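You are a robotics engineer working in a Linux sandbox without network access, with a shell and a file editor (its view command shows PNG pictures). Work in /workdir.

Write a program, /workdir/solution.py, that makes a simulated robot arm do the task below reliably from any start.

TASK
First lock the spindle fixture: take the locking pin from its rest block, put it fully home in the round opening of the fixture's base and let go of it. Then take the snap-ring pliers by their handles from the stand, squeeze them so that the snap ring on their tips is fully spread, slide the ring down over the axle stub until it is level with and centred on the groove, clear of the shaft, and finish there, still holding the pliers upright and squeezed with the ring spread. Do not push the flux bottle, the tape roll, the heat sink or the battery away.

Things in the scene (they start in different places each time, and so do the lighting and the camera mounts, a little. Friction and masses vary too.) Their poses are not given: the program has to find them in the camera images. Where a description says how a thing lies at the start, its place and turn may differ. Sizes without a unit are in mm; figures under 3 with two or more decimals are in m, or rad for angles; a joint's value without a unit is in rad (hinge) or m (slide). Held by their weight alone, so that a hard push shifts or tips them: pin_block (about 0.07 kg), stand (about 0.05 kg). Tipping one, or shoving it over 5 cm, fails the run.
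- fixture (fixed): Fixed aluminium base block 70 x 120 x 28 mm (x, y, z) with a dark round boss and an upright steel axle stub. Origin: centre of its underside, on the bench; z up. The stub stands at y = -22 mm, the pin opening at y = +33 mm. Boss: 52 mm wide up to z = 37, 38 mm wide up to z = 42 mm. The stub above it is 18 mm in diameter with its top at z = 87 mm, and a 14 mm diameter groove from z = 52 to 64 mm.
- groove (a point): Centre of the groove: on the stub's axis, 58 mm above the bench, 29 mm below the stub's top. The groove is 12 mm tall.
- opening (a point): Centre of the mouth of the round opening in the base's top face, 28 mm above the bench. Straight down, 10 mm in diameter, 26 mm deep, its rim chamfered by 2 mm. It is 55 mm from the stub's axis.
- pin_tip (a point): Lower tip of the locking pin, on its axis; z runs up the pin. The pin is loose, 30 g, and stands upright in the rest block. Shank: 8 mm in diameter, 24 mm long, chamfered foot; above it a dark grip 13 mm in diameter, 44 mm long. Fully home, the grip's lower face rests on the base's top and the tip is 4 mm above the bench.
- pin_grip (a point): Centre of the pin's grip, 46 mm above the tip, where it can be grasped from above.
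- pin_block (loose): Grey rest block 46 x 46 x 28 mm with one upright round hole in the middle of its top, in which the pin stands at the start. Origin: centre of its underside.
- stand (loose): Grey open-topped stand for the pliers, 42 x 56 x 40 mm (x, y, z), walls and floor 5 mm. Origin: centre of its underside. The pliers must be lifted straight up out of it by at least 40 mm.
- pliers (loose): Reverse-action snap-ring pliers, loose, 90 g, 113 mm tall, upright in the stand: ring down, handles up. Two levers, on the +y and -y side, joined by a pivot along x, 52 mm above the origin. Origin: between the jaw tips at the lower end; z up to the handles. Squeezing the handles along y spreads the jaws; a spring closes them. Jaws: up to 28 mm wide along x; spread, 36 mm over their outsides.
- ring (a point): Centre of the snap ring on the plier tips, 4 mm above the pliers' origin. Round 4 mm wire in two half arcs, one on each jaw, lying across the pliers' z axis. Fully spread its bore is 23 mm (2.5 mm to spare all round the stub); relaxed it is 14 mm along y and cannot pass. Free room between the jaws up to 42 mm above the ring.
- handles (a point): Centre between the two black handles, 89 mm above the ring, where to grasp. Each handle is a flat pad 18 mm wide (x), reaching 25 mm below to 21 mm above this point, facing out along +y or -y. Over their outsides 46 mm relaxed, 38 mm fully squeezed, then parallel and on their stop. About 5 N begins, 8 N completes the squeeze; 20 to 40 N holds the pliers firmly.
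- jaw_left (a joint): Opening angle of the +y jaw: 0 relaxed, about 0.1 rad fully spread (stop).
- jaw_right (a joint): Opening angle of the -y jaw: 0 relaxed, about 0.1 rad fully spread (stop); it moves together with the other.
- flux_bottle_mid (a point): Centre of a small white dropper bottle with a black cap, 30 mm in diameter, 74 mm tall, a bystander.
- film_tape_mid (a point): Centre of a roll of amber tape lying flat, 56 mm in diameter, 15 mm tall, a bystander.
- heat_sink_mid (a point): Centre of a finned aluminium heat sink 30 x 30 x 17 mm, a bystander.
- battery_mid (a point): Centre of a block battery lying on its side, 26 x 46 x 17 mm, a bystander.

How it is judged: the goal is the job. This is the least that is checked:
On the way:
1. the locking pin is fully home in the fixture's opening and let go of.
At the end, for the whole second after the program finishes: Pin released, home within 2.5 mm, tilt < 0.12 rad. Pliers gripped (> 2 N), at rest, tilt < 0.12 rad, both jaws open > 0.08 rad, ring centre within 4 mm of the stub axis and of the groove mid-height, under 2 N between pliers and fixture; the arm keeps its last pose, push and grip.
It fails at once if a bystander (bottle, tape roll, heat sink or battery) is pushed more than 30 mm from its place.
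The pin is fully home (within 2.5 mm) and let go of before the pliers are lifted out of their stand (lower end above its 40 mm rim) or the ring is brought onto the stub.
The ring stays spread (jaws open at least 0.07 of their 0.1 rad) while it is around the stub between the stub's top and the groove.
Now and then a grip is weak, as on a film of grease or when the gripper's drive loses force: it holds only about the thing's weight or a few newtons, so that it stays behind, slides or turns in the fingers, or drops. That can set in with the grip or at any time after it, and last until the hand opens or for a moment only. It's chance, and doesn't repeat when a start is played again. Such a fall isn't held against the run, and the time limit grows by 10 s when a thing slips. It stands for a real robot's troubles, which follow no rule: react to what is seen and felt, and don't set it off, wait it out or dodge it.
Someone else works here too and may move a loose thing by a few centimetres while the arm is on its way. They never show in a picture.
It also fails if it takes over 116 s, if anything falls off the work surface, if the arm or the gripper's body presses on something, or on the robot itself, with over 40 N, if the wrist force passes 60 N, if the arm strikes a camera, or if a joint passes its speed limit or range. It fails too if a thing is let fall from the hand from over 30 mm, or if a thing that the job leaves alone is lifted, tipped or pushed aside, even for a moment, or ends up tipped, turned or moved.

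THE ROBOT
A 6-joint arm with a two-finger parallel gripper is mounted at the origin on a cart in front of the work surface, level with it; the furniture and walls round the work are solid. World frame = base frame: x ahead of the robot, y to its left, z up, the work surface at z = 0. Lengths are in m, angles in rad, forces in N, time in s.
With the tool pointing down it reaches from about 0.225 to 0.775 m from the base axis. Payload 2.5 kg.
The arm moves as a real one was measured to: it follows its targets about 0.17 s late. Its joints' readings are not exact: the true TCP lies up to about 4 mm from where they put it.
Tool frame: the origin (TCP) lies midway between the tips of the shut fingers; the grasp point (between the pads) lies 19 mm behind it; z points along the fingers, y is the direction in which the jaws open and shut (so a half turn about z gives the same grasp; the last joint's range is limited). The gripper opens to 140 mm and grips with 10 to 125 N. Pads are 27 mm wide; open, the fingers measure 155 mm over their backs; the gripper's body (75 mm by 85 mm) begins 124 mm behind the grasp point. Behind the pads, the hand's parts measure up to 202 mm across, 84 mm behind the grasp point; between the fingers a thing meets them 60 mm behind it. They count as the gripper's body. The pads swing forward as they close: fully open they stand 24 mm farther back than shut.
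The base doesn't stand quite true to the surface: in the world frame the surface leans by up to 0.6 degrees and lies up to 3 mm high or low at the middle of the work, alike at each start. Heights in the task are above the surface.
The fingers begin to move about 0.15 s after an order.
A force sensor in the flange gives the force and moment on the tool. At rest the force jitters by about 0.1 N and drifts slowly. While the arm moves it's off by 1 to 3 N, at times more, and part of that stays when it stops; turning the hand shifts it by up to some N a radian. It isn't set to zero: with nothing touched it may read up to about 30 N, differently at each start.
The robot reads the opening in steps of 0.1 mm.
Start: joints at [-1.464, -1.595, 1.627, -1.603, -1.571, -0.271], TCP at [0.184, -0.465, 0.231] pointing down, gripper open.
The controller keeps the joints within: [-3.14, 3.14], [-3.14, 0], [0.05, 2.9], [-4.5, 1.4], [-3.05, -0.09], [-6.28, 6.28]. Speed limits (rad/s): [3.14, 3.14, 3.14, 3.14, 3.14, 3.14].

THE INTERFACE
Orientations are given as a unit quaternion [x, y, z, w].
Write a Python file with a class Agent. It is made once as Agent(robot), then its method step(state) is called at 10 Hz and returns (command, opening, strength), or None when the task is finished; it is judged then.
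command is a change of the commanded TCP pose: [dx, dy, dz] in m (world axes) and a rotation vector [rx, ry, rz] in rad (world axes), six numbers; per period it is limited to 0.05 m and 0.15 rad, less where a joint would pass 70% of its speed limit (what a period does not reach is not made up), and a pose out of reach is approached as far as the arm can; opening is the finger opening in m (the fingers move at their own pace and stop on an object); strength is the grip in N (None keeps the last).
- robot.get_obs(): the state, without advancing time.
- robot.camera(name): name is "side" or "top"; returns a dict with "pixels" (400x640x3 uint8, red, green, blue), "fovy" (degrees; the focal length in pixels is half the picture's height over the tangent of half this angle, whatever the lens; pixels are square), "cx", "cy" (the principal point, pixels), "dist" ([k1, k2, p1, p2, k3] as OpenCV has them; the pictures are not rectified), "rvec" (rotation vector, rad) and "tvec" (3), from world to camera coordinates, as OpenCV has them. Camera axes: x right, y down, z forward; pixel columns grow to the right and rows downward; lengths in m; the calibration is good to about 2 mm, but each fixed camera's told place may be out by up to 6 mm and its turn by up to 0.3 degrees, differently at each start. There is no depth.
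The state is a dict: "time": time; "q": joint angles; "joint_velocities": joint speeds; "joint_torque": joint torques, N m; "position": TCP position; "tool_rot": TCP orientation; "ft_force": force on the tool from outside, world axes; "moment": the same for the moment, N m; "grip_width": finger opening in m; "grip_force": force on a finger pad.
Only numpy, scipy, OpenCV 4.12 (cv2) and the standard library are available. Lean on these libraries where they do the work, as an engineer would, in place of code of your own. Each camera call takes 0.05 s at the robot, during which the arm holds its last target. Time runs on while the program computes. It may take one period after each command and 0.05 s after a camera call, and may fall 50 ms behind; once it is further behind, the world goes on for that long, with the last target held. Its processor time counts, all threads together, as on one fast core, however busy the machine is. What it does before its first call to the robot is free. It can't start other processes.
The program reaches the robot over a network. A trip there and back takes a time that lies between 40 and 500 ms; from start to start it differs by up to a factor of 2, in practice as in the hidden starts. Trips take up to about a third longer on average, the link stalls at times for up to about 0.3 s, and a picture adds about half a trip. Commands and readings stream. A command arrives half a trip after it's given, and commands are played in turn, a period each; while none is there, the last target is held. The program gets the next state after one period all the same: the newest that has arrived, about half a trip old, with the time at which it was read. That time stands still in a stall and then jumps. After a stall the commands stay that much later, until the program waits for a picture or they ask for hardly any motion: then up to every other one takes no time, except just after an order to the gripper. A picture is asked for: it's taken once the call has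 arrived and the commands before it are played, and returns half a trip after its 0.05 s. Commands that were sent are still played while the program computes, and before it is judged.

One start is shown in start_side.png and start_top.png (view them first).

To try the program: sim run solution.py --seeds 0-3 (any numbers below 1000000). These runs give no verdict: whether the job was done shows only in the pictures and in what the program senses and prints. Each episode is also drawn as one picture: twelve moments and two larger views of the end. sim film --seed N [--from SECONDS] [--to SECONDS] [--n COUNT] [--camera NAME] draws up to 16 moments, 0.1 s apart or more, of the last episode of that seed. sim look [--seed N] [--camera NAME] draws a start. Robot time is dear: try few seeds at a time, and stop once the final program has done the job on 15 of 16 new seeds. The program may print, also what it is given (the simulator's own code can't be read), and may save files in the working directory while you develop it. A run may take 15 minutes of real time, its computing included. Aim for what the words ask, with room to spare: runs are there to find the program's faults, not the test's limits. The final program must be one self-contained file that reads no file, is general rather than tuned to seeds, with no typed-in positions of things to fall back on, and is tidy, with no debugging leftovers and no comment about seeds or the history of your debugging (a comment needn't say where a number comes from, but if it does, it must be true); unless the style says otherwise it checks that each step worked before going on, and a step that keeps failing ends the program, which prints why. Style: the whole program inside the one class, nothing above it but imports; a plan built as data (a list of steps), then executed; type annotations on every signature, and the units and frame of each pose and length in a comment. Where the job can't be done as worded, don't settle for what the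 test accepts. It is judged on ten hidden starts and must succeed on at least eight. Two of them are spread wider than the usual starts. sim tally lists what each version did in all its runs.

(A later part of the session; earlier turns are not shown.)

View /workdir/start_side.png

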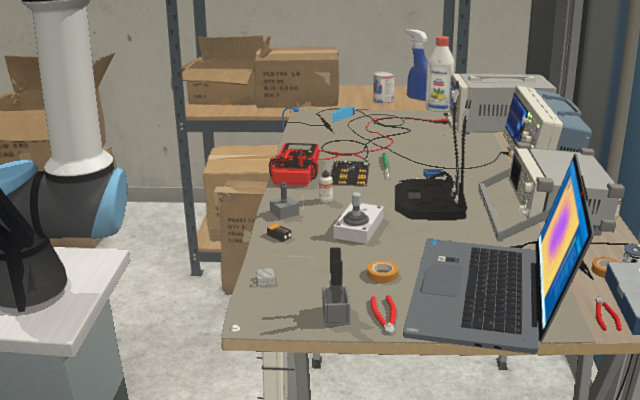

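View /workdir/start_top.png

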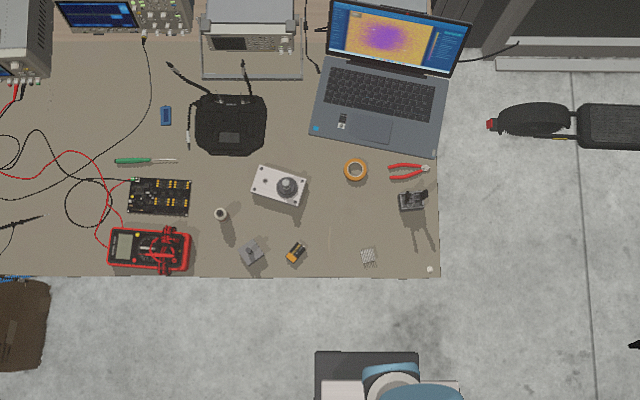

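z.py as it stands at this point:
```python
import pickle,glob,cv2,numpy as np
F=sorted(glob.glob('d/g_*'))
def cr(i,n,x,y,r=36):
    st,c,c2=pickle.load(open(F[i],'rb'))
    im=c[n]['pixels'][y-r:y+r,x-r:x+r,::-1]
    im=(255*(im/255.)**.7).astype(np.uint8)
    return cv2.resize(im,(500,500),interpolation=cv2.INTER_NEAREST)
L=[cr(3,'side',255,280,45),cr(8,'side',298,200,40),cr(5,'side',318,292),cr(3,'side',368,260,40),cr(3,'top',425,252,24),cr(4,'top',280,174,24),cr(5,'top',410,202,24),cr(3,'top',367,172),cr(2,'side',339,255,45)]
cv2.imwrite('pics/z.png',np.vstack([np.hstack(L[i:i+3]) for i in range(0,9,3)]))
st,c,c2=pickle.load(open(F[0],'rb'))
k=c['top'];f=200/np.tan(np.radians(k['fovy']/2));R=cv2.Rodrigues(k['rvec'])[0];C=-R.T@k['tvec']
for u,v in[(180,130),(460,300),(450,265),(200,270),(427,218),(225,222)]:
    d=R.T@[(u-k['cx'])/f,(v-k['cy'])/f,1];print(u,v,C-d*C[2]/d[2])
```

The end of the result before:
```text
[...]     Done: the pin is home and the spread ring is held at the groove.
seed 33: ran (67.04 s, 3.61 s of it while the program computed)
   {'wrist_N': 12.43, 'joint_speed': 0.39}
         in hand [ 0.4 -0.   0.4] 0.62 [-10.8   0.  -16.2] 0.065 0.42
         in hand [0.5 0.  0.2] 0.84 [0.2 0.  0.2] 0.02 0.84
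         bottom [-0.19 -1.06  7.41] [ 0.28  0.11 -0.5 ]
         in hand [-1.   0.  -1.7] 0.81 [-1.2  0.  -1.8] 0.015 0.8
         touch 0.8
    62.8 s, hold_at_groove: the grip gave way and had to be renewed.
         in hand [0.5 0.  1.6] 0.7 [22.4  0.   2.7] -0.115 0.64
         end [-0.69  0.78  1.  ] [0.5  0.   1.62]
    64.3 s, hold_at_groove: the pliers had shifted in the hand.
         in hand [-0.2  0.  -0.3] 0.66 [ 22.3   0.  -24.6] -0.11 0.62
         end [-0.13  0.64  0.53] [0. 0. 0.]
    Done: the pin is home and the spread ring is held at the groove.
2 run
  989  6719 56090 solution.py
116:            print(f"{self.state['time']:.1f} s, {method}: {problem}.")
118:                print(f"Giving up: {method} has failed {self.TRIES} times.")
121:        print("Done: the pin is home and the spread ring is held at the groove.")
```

```bash
cd /workdir; sim run solution.py --seeds 200-215 | grep -v -e drawn -e printed | sed 's/peaks (.*limit)://'; python3 - <<'E'
import cv2,glob,numpy as np
L=[cv2.resize(cv2.imread(glob.glob('pics/film_*_%d.png'%s)[-1])[675+150:675+340,800:1020],None,fx=2,fy=2,interpolation=cv2.INTER_CUBIC) for s in range(200,216)]
cv2.imwrite('pics/z.png',np.vstack([np.hstack(L[i:i+4]) for i in range(0,16,4)]))
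E
```

View /workdir/pics/z.png

```bash
cd /workdir; sed -n 1,400p solution.py
```

```text
seed 200: ran (61.33 s, 3.73 s of it while the program computed)
   {'wrist_N': 12.97, 'joint_speed': 0.41}
    Done: the pin is home and the spread ring is held at the groove.
seed 201: ran (54.72 s, 3.65 s of it while the program computed)
   {'wrist_N': 11.97, 'joint_speed': 0.43}
    Done: the pin is home and the spread ring is held at the groove.
seed 202: ran (53.81 s, 3.92 s of it while the program computed)
   {'wrist_N': 11.77, 'joint_speed': 0.47}
    Done: the pin is home and the spread ring is held at the groove.
seed 203: ran (53.33 s, 3.74 s of it while the program computed)
   {'wrist_N': 12.52, 'joint_speed': 0.37}
    Done: the pin is home and the spread ring is held at the groove.
seed 204: ran (56.58 s, 3.46 s of it while the program computed)
   {'wrist_N': 19.9, 'joint_speed': 0.4}
    Done: the pin is home and the spread ring is held at the groove.
seed 205: ran (63.53 s, 3.32 s of it while the program computed)
   {'wrist_N': 15.86, 'joint_speed': 0.4}
    19.9 s, take: no firm grip on the pin.
    Done: the pin is home and the spread ring is held at the groove.
seed 206: ran (60.42 s, 3.64 s of it while the program computed)
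   {'wrist_N': 15.0, 'joint_speed': 0.43}
    Done: the pin is home and the spread ring is held at the groove.
seed 207: ran (64.3 s, 3.03 s of it while the program computed)
   {'wrist_N': 14.69, 'joint_speed': 0.46}
    Done: the pin is home and the spread ring is held at the groove.
seed 208: ran (61.87 s, 2.93 s of it while the program computed)
   {'wrist_N': 17.5, 'joint_speed': 0.49}
    Done: the pin is home and the spread ring is held at the groove.
seed 209: ran (59.78 s, 3.52 s of it while the program computed)
   {'wrist_N': 13.04, 'joint_speed': 0.4}
    Done: the pin is home and the spread ring is held at the groove.
seed 210: ran (54.04 s, 3.61 s of it while the program computed)
   {'wrist_N': 14.17, 'joint_speed': 0.47}
    Done: the pin is home and the spread ring is held at the groove.
seed 211: ran (60.61 s, 3.67 s of it while the program computed)
   {'wrist_N': 11.47, 'joint_speed': 0.43}
    Done: the pin is home and the spread ring is held at the groove.
seed 212: ran (57.43 s, 3.67 s of it while the program computed)
   {'wrist_N': 12.08, 'joint_speed': 0.44}
    Done: the pin is home and the spread ring is held at the groove.
seed 213: ran (66.38 s, 4.03 s of it while the program computed)
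   {'wrist_N': 10.4, 'joint_speed': 0.35}
    Done: the pin is home and the spread ring is held at the groove.
seed 214: ran (57.94 s, 3.52 s of it while the program computed)
   {'wrist_N': 11.2, 'joint_speed': 0.38}
    18.3 s, take: no firm grip on the pin.
    Done: the pin is home and the spread ring is held at the groove.
seed 215: ran (67.79 s, 3.92 s of it while the program computed)
   {'wrist_N': 16.43, 'joint_speed': 0.36}
    Done: the pin is home and the spread ring is held at the groove.
16 run
```

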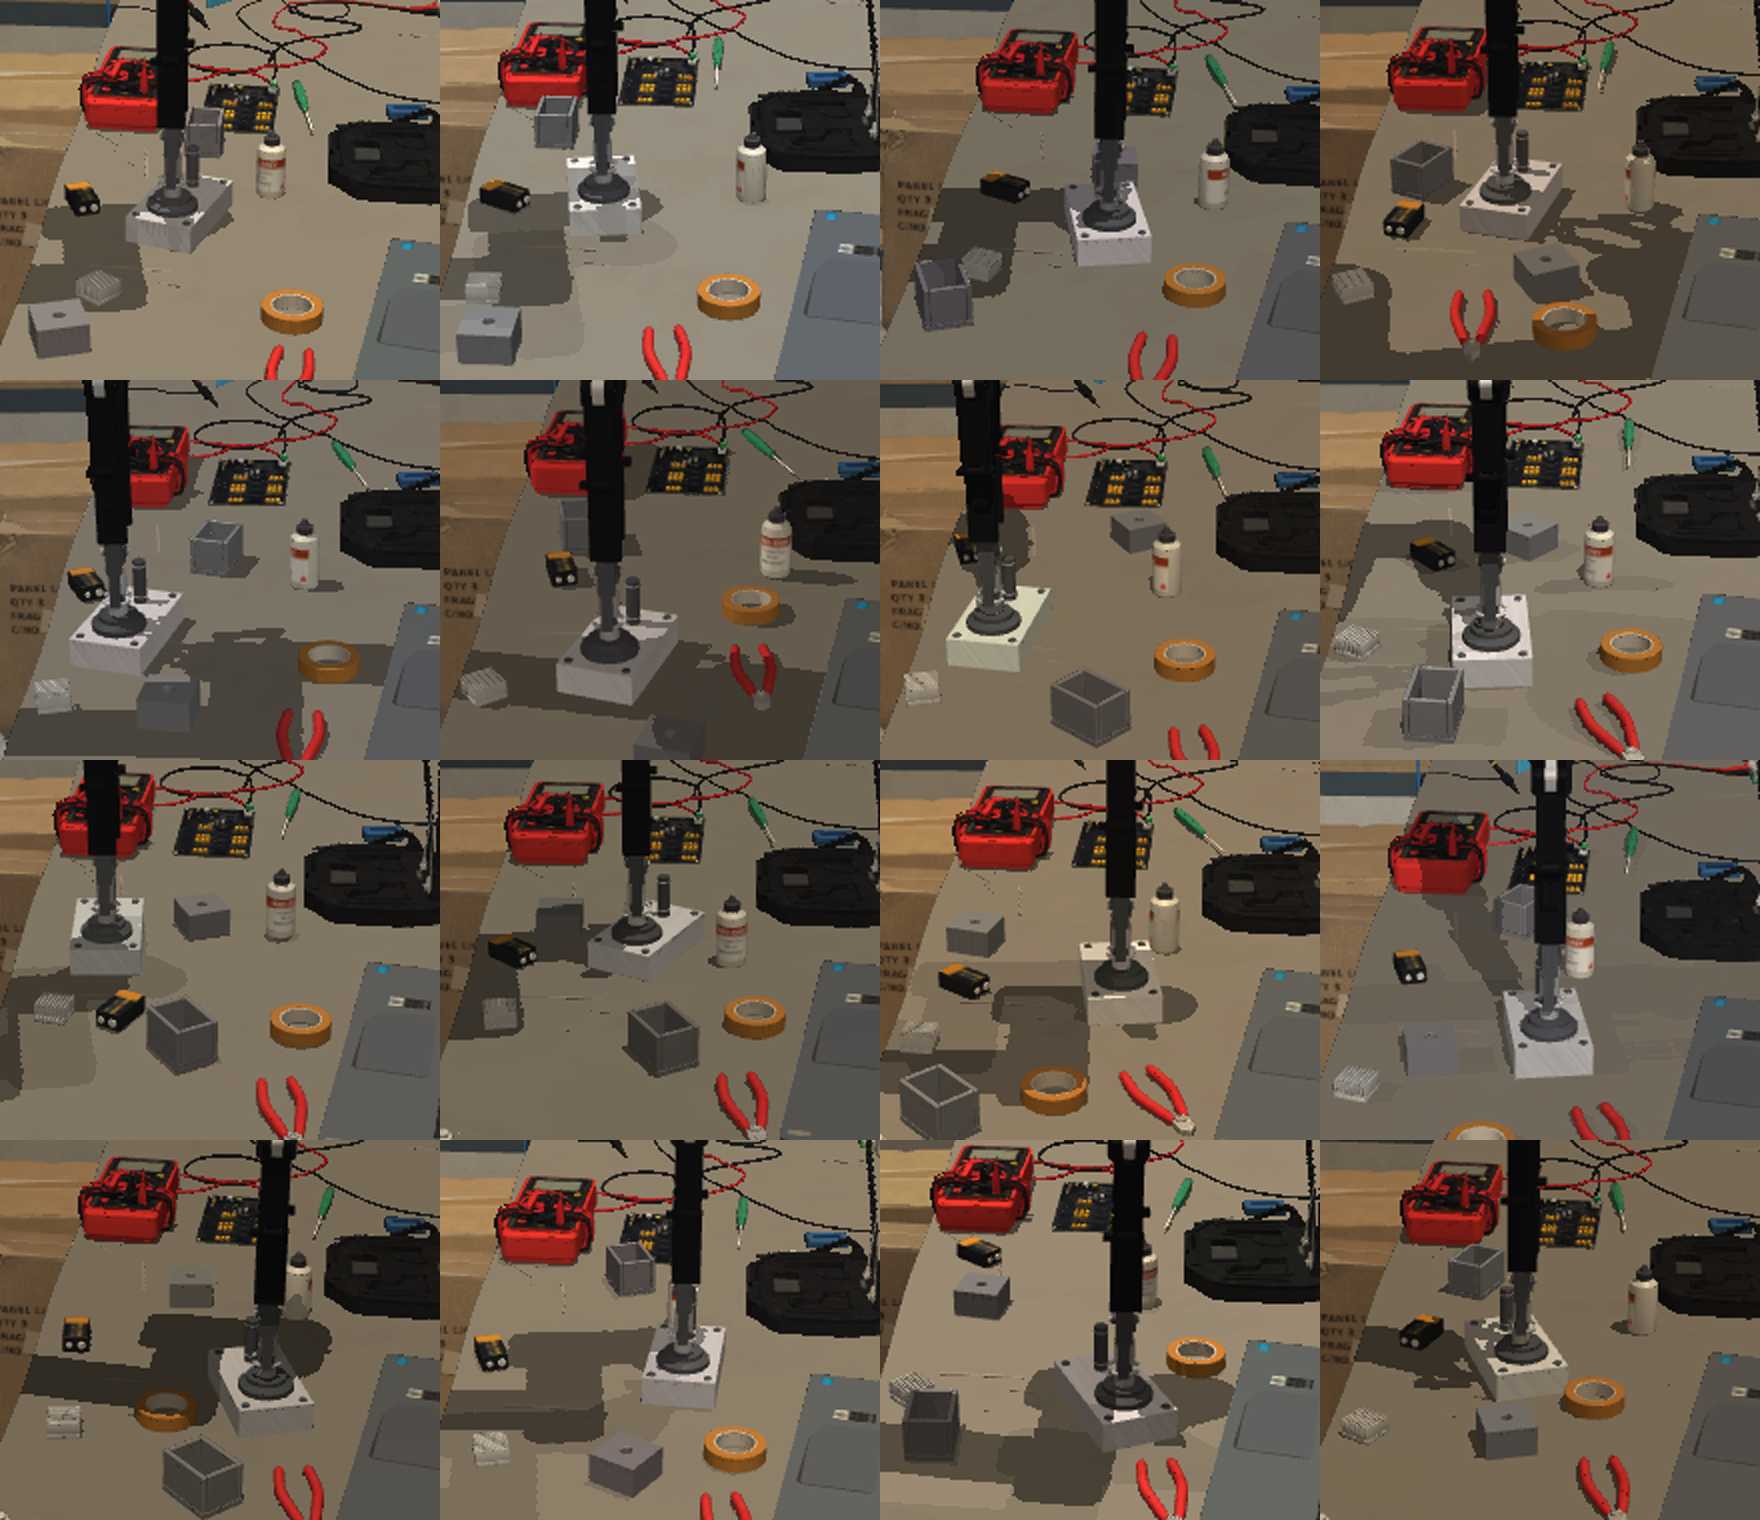

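```text
from itertools import product
from types import SimpleNamespace
from typing import Any, Callable, Generator, Optional, Sequence

import cv2
import numpy as np
from scipy.optimize import least_squares
from scipy.spatial import ConvexHull
from scipy.spatial.transform import Rotation


class Agent:
    """Locks the spindle fixture with its pin, then holds the spread snap ring at the stub's groove.

    Lengths are in m, angles in rad, forces in N and times in s, and places, offsets and poses are
    in the world frame, unless a comment says otherwise.
    A pose is a 4x4 matrix. "World" is the base frame as the arm's own readings give it: both
    cameras are registered to it on the finger pads. Things are found by fitting edge models.
    """

    # A motion yields one robot command a period and returns None, or the reason why it failed.
    Motion = Generator[tuple, None, Optional[str]]

    # The plan: (method, the thing it handles, method to go back to for that thing on failure).
    PLAN = [
        ("register_cameras", None, "register_cameras"),
        ("find_things", None, "find_things"),
        ("find_if_lost", "pin", "find_if_lost"),
        ("take", "pin", "find_if_lost"),
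        ("bring_to_fixture", "pin", "find_if_lost"),
        ("push_home", "pin", "bring_to_fixture"),
        ("leave_home", "pin", "find_if_lost"),
        ("find_if_lost", "pliers", "find_if_lost"),
        ("take", "pliers", "find_if_lost"),
        ("bring_to_fixture", "pliers", "find_if_lost"),
        ("touch_off", "pliers", "bring_to_fixture"),
        ("slide_over_stub", "pliers", "bring_to_fixture"),
        ("hold_at_groove", "pliers", "hold_at_groove"),
    ]
    TRIES = 5  # failures of one step that end the program

    ZOOM = 2  # enlargement of the pictures
    # Tones of a solid: all its edges show; or just its outline, in any contrast, darker or brighter.
    FACETED, FLAT, DARK, BRIGHT = range(4)
    FOUND = 0.43  # least match beyond chance at which a search has found its thing
    WORK_AREA = ((0.35, 0.76), (-0.17, 0.55))  # m, world x and y: the part of the bench searched
    OUT_OF_VIEW = (0.36, -0.28, 0.2)  # m, world: TCP place from which the arm hides none of it
    TRAVEL_Z = 0.19  # m, world: TCP height at which hand and load pass over everything

    PIN_HOME = (0.0, 0.033, 0.004)  # m, fixture frame: the pin's tip when fully home
    STUB_TOP = (0.0, -0.022, 0.087)  # m, fixture frame
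    AT_GROOVE = (0.0, -0.022, 0.054)  # m, fixture frame: the pliers' origin with the ring in the groove

    HANDLING = {
        "pin": SimpleNamespace(
            holder="pin in block", free="pin",  # models: with its holder; alone and not gripped
            seat=0.004,  # m, holder frame: height of its origin in the holder
            tcp=0.038, tcp_lying=0.042, top=0.068,  # m, own z: TCP when taken upright, when lying; top
            lying_z=0.0065,  # m above a surface: its axis when it lies there
            mouth=(0.0, 0.033, 0.028),  # m, fixture frame: its origin where it could first touch
            open=0.045, loose=0.024, width=0.012,  # m, finger openings: to approach, just free, gripping
            grip=14.0),  # N
        "pliers": SimpleNamespace(  # fields, units and frames as above
            holder="pliers in stand", free="relaxed pliers",
            seat=0.005,
            tcp=0.069, tcp_lying=0.082, top=0.114,
            lying_z=0.01,
            mouth=(0.0, -0.022, 0.085),
            open=0.075, loose=0.054, width=0.036,
            grip=35.0),
    }

    def __init__(self, robot: Any) -> None:
        cv2.setNumThreads(1)
        self.robot = robot
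        self.models = self.build_models()
        self.camera_error = {"top": np.zeros(6), "side": np.zeros(6)}  # m and rad, camera frame
        self.arm_warp = np.eye(4)  # affine map (m) from true to arm-reported world coordinates
        self.sightings: list[tuple] = []  # (view, world TCP in m, its pixel, whether the hand leant)
        self.scene: list[SimpleNamespace] = []  # latest top and side views without the arm
        self.first_top: Optional[SimpleNamespace] = None
        self.things: dict[str, np.ndarray] = {}  # world poses (m) of what is on the bench, by model
        self.status = {"pin": "in holder", "pliers": "in holder"}  # or lost, fallen, held, home
        self.in_hand = np.eye(4)  # pose (m) of the held thing in the tool frame
        self.holders: dict[str, np.ndarray] = {}  # world poses (m) of the emptied holders, by model
        self.pressing = False  # whether the pads last pressed about as hard as ordered
        self.sagged = False  # whether the grip has sagged since the load's pose was last known
        self.felt_home = False  # whether the pin came to a firm stop at its full depth
        self.force_zero = np.zeros(3)  # N, world axes: the wrist's reading with nothing touched
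        self.target = np.eye(4)  # commanded world TCP pose (m)
        self.opening, self.strength = 0.05, 20.0  # commanded finger opening (m) and grip (N)
        self.state: dict = {}
        self.runner = self.execute()

    def step(self, state: dict) -> Optional[tuple]:
        """The next (TCP change in m and rad along world axes, opening in m, grip in N), or None."""
        self.state = state
        return next(self.runner, None)

    def execute(self) -> Motion:
        """Run the plan, going back as it says after a failure."""
        self.target = self.tool()
        failures = [0] * len(self.PLAN)
        index = 0
        while index < len(self.PLAN):
            method, thing, go_back = self.PLAN[index]
            problem = None
            if thing is None:
                problem = yield from getattr(self, method)()
            elif self.status[thing] != "home":
                problem = yield from getattr(self, method)(thing)
            if problem is None:
                index += 1
                continue
            failures[index] += 1
            print(f"{self.state['time']:.1f} s, {method}: {problem}.")
            if failures[index] == self.TRIES:
                print(f"Giving up: {method} has failed {self.TRIES} times.")
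                return problem
            index = [entry[:2] for entry in self.PLAN].index((go_back, thing))
        print("Done: the pin is home and the spread ring is held at the groove.")
        return None

    # ------------------------------------------------------------------ steps

    def register_cameras(self) -> Motion:
        """Show the finger pads to both cameras, against plain bench, at each end of the work area."""
        if not self.scene:
            self.scene = [self.look("top"), self.look("side")]
            self.first_top = self.scene[0]
        pads = self.pads_model(self.opening)
        twist = self.pose(rotvec=(0, 0, 0.5))  # rad, tool frame: shows each camera two faces of a pad
        for ys in ((-0.08, -0.04, 0.0, 0.04), (0.28, 0.32, 0.36, 0.4)):  # m, world
            spots = [self.tool_down((x, y, 0.17), lean=0.65) @ twist
                     for x in np.arange(0.47, 0.64, 0.03) for y in ys]  # m, world: TCP poses
            spots.sort(key=lambda spot: self.clutter(self.apply(spot, pads.points), self.scene))
            for spot in spots[:3]:
                yield from self.move(spot)
                yield from self.hold(4)
                if all(self.sight_hand(self.look(camera), 14) for camera in ("top", "side")):
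                    break
            else:
                return "the cameras do not show the finger pads"
        self.register()
        return None

    def find_things(self) -> Motion:
        """Find the pliers, the fixture and the pin in the views without the arm."""
        for name, period in (("pliers in stand", np.pi), ("fixture", 2 * np.pi), ("pin in block", np.pi / 2)):
            pose, match = self.search(name, np.eye(4), period)
            if match < self.FOUND:
                yield from self.survey()
                return f"no sign of the {name}"
            self.things[name] = pose
        return None

    def find_if_lost(self, name: str) -> Motion:
        """If a thing is not where it was, look for it in the fixture, in its holder or lying about."""
        if self.status[name] != "lost":
            return None
        spec = self.HANDLING[name]
        for model in (spec.holder, spec.free):
            self.things.pop(model, None)
        yield from self.survey()
        if name == "pin" and self.confirm_home(self.scene):
            return None
        holder, match = self.search(spec.holder, np.eye(4), np.pi)
        inside = self.match_at(spec.free, holder @ self.pose((0, 0, spec.seat)), self.scene,
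                               self.screens() + [(self.models[spec.holder], holder)])
        if match > self.FOUND and inside > 0.52:
            self.things[spec.holder], self.status[name] = holder, "in holder"
            return None
        for surface in (0.0, 0.028):  # m, world z: the bench; the top of the fixture or the rest block
            flat = self.pose((-spec.top / 2, 0, surface + spec.lying_z), (0, np.pi / 2, 0))  # m, world
            pose, match = self.search(spec.free, flat, 2 * np.pi, only_new=True)
            if match > self.FOUND:
                propped = 0.05 * np.array([-spec.top / 2, 0, 0, 0, 1, 0])  # m and rad, own frame: one end up
                freedoms = [(0.002 * axis, span) for axis, span in zip(np.eye(6), (8, 1, 1))] + [(propped, 8)]
                tilted, match = self.fit(self.models[spec.free], pose, self.scene, freedoms, self.screens())
                if match > self.match_at(spec.free, pose, self.scene, self.screens()) + 0.05:
                    pose = tilted
                self.things[spec.free], self.status[name] = pose, "fallen"
                return None
        return f"no sign of the {name} in a pose that the hand can take"

    def take(self, name: str) -> Motion:
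        """Get a thing firmly into the hand."""
        way = self.take_fallen if self.status[name] == "fallen" else self.take_from_holder
        problem = yield from way(name)
        if problem is None:
            self.status[name] = "held"
        return problem

    def bring_to_fixture(self, name: str) -> Motion:
        """Carry a thing to above its place and see how it sits between the pads."""
        seen = False
        if self.in_hand[2, 2] < -0.95 and not self.sagged:  # in line with the fingers, and known to be
            hover = self.pose((0, 0, 0.03)) @ self.mouth_pose(name)  # m, world: TCP pose
            seen = yield from self.inspect(name, hover, lenient=False)
        if not seen and not self.hand_is_empty(name):
            seen = yield from self.inspect(name, self.plain_spot(name), lenient=True)
        if self.hand_is_empty(name):
            self.status[name] = "lost"
            return f"the {name} slipped out of the hand"
        if not seen or name == "pliers" and not self.grip_is_firm(name):
            yield from self.put_back(name)
            return f"the hand had a poor hold on the {name}"
        return None

    def push_home(self, name: str) -> Motion:
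        """Feel the pin into the opening and lower it until its grip rests on the base."""
        problem = yield from self.enter(name)
        if problem or self.sagged or not self.grip_is_firm(name):
            return problem  # once in the opening, a slipping pin slides home when let go of
        yield from self.shift_z(-0.017, 0.025)  # m, world z: to just short of home
        yield from self.settle()
        push = yield from self.creep(0.0075, 0.0013)  # m, world z
        home = self.apply(self.things["fixture"], self.PIN_HOME)  # m, world
        proud = (self.tool() @ self.in_hand)[2, 3] - home[2]  # m, world z
        self.felt_home = push is not None and abs(proud) < 0.004 and self.grip_is_firm(name)
        return "the pin stopped short of home" if proud > 0.004 else None

    def leave_home(self, name: str) -> Motion:
        """Let go of the pin, rise, and see that it stands fully home."""
        yield from self.let_go(0.03)  # m between the pads
        yield from self.shift_z(self.TRAVEL_Z - self.target[2, 3], 0.15)
        if self.confirm_home([self.look("side")]):
            return None
        self.status[name] = "lost"
        return "the side view does not show the pin home"

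    def touch_off(self, name: str) -> Motion:
        """Rest the rim of the ring lightly on the stub's top, to learn the one's height from the other."""
        touching = self.mouth_pose(name) @ self.in_hand @ self.pose((0.01, 0, 0))  # m, world: the pliers
        yield from self.travel(self.pose((0, 0, 0.005)) @ touching @ np.linalg.inv(self.in_hand))
        yield from self.settle()
        if self.sagged or not self.grip_is_firm(name):
            return f"the grip on the {name} gave way"
        if (yield from self.creep(0.01, 0.0014)) is None:
            return "the ring did not meet the stub's top"
        error = (self.target @ self.in_hand)[2, 3] - touching[2, 3]  # m, world z
        self.things["fixture"] = self.pose((0, 0, error)) @ self.things["fixture"]
        yield from self.shift_z(0.003)  # m, world z
        return None

    def slide_over_stub(self, name: str) -> Motion:
        """Feel the spread ring over the stub's top and take it down to the groove."""
        problem = yield from self.enter(name)
        if problem:
            return problem
        if self.sagged or not self.grip_is_firm(name):
            return "the ring is no longer spread"
        groove = self.apply(self.things["fixture"], self.AT_GROOVE)  # m, world
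        yield from self.shift_z(groove[2] - (self.target @ self.in_hand)[2, 3], 0.03)
        return None

    def hold_at_groove(self, name: str) -> Motion:
        """Check that the ring is spread, level with the groove and free of the shaft, or mend that."""
        yield from self.hold(4)
        view = self.look("side")
        if self.hand_is_empty(name):
            return "the pliers have slipped out of the hand on the stub"
        if not self.grip_is_firm(name):
            yield from self.renew_grip(name)
            return "the grip gave way and had to be renewed"
        slipped, self.sagged = self.sagged, False
        self.see_in_hand(name, view, lenient=slipped)
        pliers, groove = self.target @ self.in_hand, self.apply(self.things["fixture"], self.AT_GROOVE)  # m, world
        if slipped or abs(pliers[2, 3] - groove[2]) > 0.003 or np.linalg.norm(pliers[:2, 2]) > 0.04:
            yield from self.move(self.tool_for(groove, np.arctan2(pliers[1, 0], pliers[0, 0])), 0.015)
            return "the pliers had shifted in the hand"
        force = self.state["ft_force"]
        push = force - self.force_zero
        if np.linalg.norm(push) > 1.5:
            start = self.target
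            yield from self.move(self.pose(0.0012 * push / np.linalg.norm(push)) @ start)  # m, world
            yield from self.settle()
            if (force - self.state["ft_force"]) @ push > np.linalg.norm(push):
                return "the ring was touching the shaft"
            yield from self.move(start)  # giving way eased nothing: it was the sensor's drift
            yield from self.settle()
        return None if self.grip_is_firm(name) else "the ring is no longer spread"

    # ------------------------------------------------------------------ gripping

    def take_from_holder(self, name: str) -> Motion:
        """Hover over a thing, make sure that it is still there, grip it and see that it lifts."""
        spec = self.HANDLING[name]
        self.opening = spec.open
        hover = self.pose((0, 0, spec.top + 0.025 - spec.tcp)) @ self.grasp_pose(name)  # m, world: TCP pose
        yield from self.travel(hover)
        yield from self.hold(4)
        view = self.look("side")
        self.improve_registration(view, spec.holder)
        if self.has_moved(spec.holder, view):
            self.status[name] = "lost"
            return f"the side view no longer shows the {name} in the same place"
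        yield from self.move(self.grasp_pose(name), 0.09)
        yield from self.hold(2)
        yield from self.grip(name)
        if self.hand_is_empty(name):
            self.status[name] = "lost"
        if not (yield from self.trial_lift(name)):
            return f"no firm grip on the {name}"
        self.in_hand = self.pose((0, 0, spec.tcp), (np.pi, 0, 0))
        self.holders[spec.holder] = self.things.pop(spec.holder)
        return None

    def take_fallen(self, name: str) -> Motion:
        """Lay a fallen thing on free bench, its tip towards +x, and grip it there with the hand leaning.

        Leaning the hand as far the other way then brings the thing upright.
        """
        spec = self.HANDLING[name]
        fallen = self.things.pop(spec.free)
        self.status[name] = "lost"
        self.opening = spec.loose + 0.004  # m between the pads
        square = self.pose(rotvec=(0, np.pi / 2, 0))  # the tool in the thing's frame, whose x points down
        for along in spec.tcp_lying + np.array([0, 0.01, -0.01, 0.02, 0.028]):  # m, the thing's z
            pick = fallen @ self.pose((spec.lying_z - 0.0025, 0, along)) @ square  # m, world: TCP pose
            if self.pads_have_room(pick):
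                break
        else:
            return f"the fingers have no room beside the fallen {name}"
        yield from self.travel(pick)
        yield from self.hold(3)
        yield from self.grip(name)
        if not self.grip_is_firm(name):
            yield from self.let_go(spec.loose)
            return f"no firm grip on the fallen {name}"
        x, y = self.free_bench(pick[:3, 3])
        yield from self.travel(self.tool_down((x + spec.tcp_lying - along, y, self.things["fixture"][2, 3] + 0.005)))
        yield from self.settle()
        yield from self.creep(0.008, 0.0013)
        bench = self.target[2, 3] - 0.0018  # m, world z
        yield from self.let_go(spec.loose)
        yield from self.move(self.tool_down((x, y, bench + 0.011), lean=np.pi / 4))
        yield from self.hold(3)
        yield from self.grip(name)
        laid = self.pose((x + spec.tcp_lying, y, bench + spec.lying_z), (0, -np.pi / 2, 0))  # m, world
        self.in_hand = np.linalg.inv(self.target) @ laid
        return None if (yield from self.trial_lift(name)) else f"no firm grip on the fallen {name}"

    def trial_lift(self, name: str) -> Generator[tuple, None, bool]:
        """Lift a gripped thing by 8 mm; if the grip does not hold, let go of it and return False."""
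        if self.grip_is_firm(name):
            yield from self.shift_z(0.008)
            yield from self.settle()
        if self.grip_is_firm(name) and not self.sagged:
            return True
        yield from self.let_go(self.HANDLING[name].loose)
        return False

    def put_back(self, name: str) -> Motion:
        """Return a thing to its holder, gripping so lightly that it slides rather than jams."""
        spec = self.HANDLING[name]
        holder = self.holders[spec.holder]
        above = self.apply(holder, (0, 0, spec.seat + 0.04))  # m, world: the thing's origin, clear of the rim
        self.strength = 10.0
        yield from self.travel(self.tool_for(above + (0, 0, 0.03), self.heading(holder)))
        yield from self.hold(4)
        self.see_in_hand(name, self.look("side"), lenient=True)
        if not self.hand_is_empty(name):
            yield from self.move(self.tool_for(above, self.heading(holder)), 0.08)
            yield from self.shift_z(-0.035, 0.03)  # m, world z: to just short of its seat
            yield from self.hold(2)
        yield from self.let_go(spec.open)
        self.status[name] = "lost"

    def grip(self, name: str) -> Motion:
        """Close on a thing slowly, lest the first pad to arrive knock it over, and wait for the force."""
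        spec = self.HANDLING[name]
        self.strength, self.sagged = spec.grip, False
        while self.opening > spec.width - 0.004:
            self.opening -= 0.006  # m a period
            yield from self.hold(1)
        self.opening = 0.0
        yield from self.wait_for(lambda: self.grip_is_firm(name), 1.8)

    def renew_grip(self, name: str) -> Motion:
        """Open and close again so briefly that the thing has no time to topple."""
        self.opening = self.HANDLING[name].loose
        yield from self.hold(2)
        self.opening, self.sagged = 0.0, True
        yield from self.hold(8)
        yield from self.wait_for(lambda: self.grip_is_firm(name), 1.0)

    def let_go(self, opening: float) -> Motion:
        """Open the fingers to an opening (m) and wait until they are there."""
        self.opening = opening
        yield from self.wait_for(lambda: self.state["grip_width"] > opening - 0.003, 2.0)

    def watch_grip(self) -> None:
        """When a firm grip is felt to sag, note that the load may have shifted."""
        pressing = self.opening == 0 and self.state["grip_force"] > 0.8 * self.strength
        if self.pressing and not pressing and self.opening == 0:
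            self.sagged = True
        self.pressing = pressing

    def grip_is_firm(self, name: str) -> bool:
```

```bash
cd /workdir; cat > t6.py <<'E'
import pickle,ast,numpy as np
from solution import Agent
np.set_printoptions(suppress=True,precision=3)
for s,name in((20,'pin'),(21,'pin'),(23,'pin'),(24,'pliers'),(27,'pliers')):
    log,shots,_=pickle.load(open('d/s%d.pkl'%s,'rb'));a=Agent(None)
    V=[a.make_view(n,c) for n,c,_ in shots[:6]];a.scene=V[:2];a.first_top=V[0]
    for v,(n,c,st) in list(zip(V,shots))[2:]: a.state=st;a.sight_hand(v,14)
    a.register();list(a.find_things());h=a.HANDLING[name].holder;a.holders[h]=a.things.pop(h)
    i=[k for k in range(6,len(shots)) if shots[k][0]=='top'][0];a.scene=[a.make_view(*x[:2]) for x in shots[i:i+2]]
    a.survey=lambda:iter(());a.status[name]='lost';list(a.find_if_lost(name));print(s,a.status[name],end=' ')
    a.travel=lambda g:iter([g])
    try: g=next(a.take_fallen(name));print('pick',g[:3,3],'tool z',g[:3,2])
    except StopIteration as e: print(e.value)
t=ast.parse(open('solution.py').read());print({type(n).__name__ for n in t.body})
print('unannotated:',[f.name for f in ast.walk(t) if isinstance(f,ast.FunctionDef) and (not f.returns or any(not x.annotation and x.arg!='self' for x in f.args.args))])
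E
python3 t6.py; sim tally | tail -22
```

```text
20 fallen pick [0.478 0.032 0.004] tool z [-0.  0. -1.]
21 fallen pick [0.538 0.114 0.006] tool z [-0.  0. -1.]
23 fallen pick [0.651 0.25  0.003] tool z [ 0.  0. -1.]
24 fallen the fingers have no room beside the fallen pliers
27 fallen pick [0.657 0.153 0.002] tool z [ 0.  0. -1.]
{'ImportFrom', 'Import', 'ClassDef'}
unannotated: []
versions 1-5: 40 runs
version 6, dev.py: 3 runs, on seeds 0-2; peak wrist force 38 N, highest fall 0 mm, largest shift of a thing to be left alone 0 mm
version 7, dev.py: 8 runs, on seeds 3-10; peak wrist force 65 N, highest fall 0 mm, largest shift of a thing to be left alone 0 mm
version 8, dev.py: 8 runs, on seeds 7-14; peak wrist force 74 N, highest fall 0 mm, largest shift of a thing to be left alone 0 mm
version 9, dev.py: 4 runs, on seeds 20-23; peak wrist force 66 N, highest fall 117 mm, largest shift of a thing to be left alone 2 mm
version 10, dev.py: 4 runs, on seeds 24-27; peak wrist force 70 N, highest fall 101 mm, largest shift of a thing to be left alone 7 mm
version 11, dev.py: 16 runs, on seeds 100-115; peak wrist force 24 N, highest fall 2 mm, largest shift of a thing to be left alone 3 mm
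version 12, dev2.py: 5 runs, on seeds 116-120; peak wrist force 21 N, highest fall 0 mm, largest shift of a thing to be left alone 0 mm
version 13, dev2.py: 4 runs, on seeds 116-119; peak wrist force 20 N, highest fall 0 mm, largest shift of a thing to be left alone 0 mm
version 14, dev.py: 2 runs, on seeds 30-31; peak wrist force 15 N, highest fall 0 mm, largest shift of a thing to be left alone 0 mm
version 15, dev.py: 2 runs, on seeds 32-33; peak wrist force 16 N, highest fall 0 mm, largest shift of a thing to be left alone 0 mm
version 16, dev.py: 2 runs, on seeds 32-33; peak wrist force 17 N, highest fall 0 mm, largest shift of a thing to be left alone 0 mm
version 17, solution.py as it stands: 16 runs, on seeds 200-215; peak wrist force 20 N, highest fall 2 mm, largest shift of a thing to be left alone 0 mm
```

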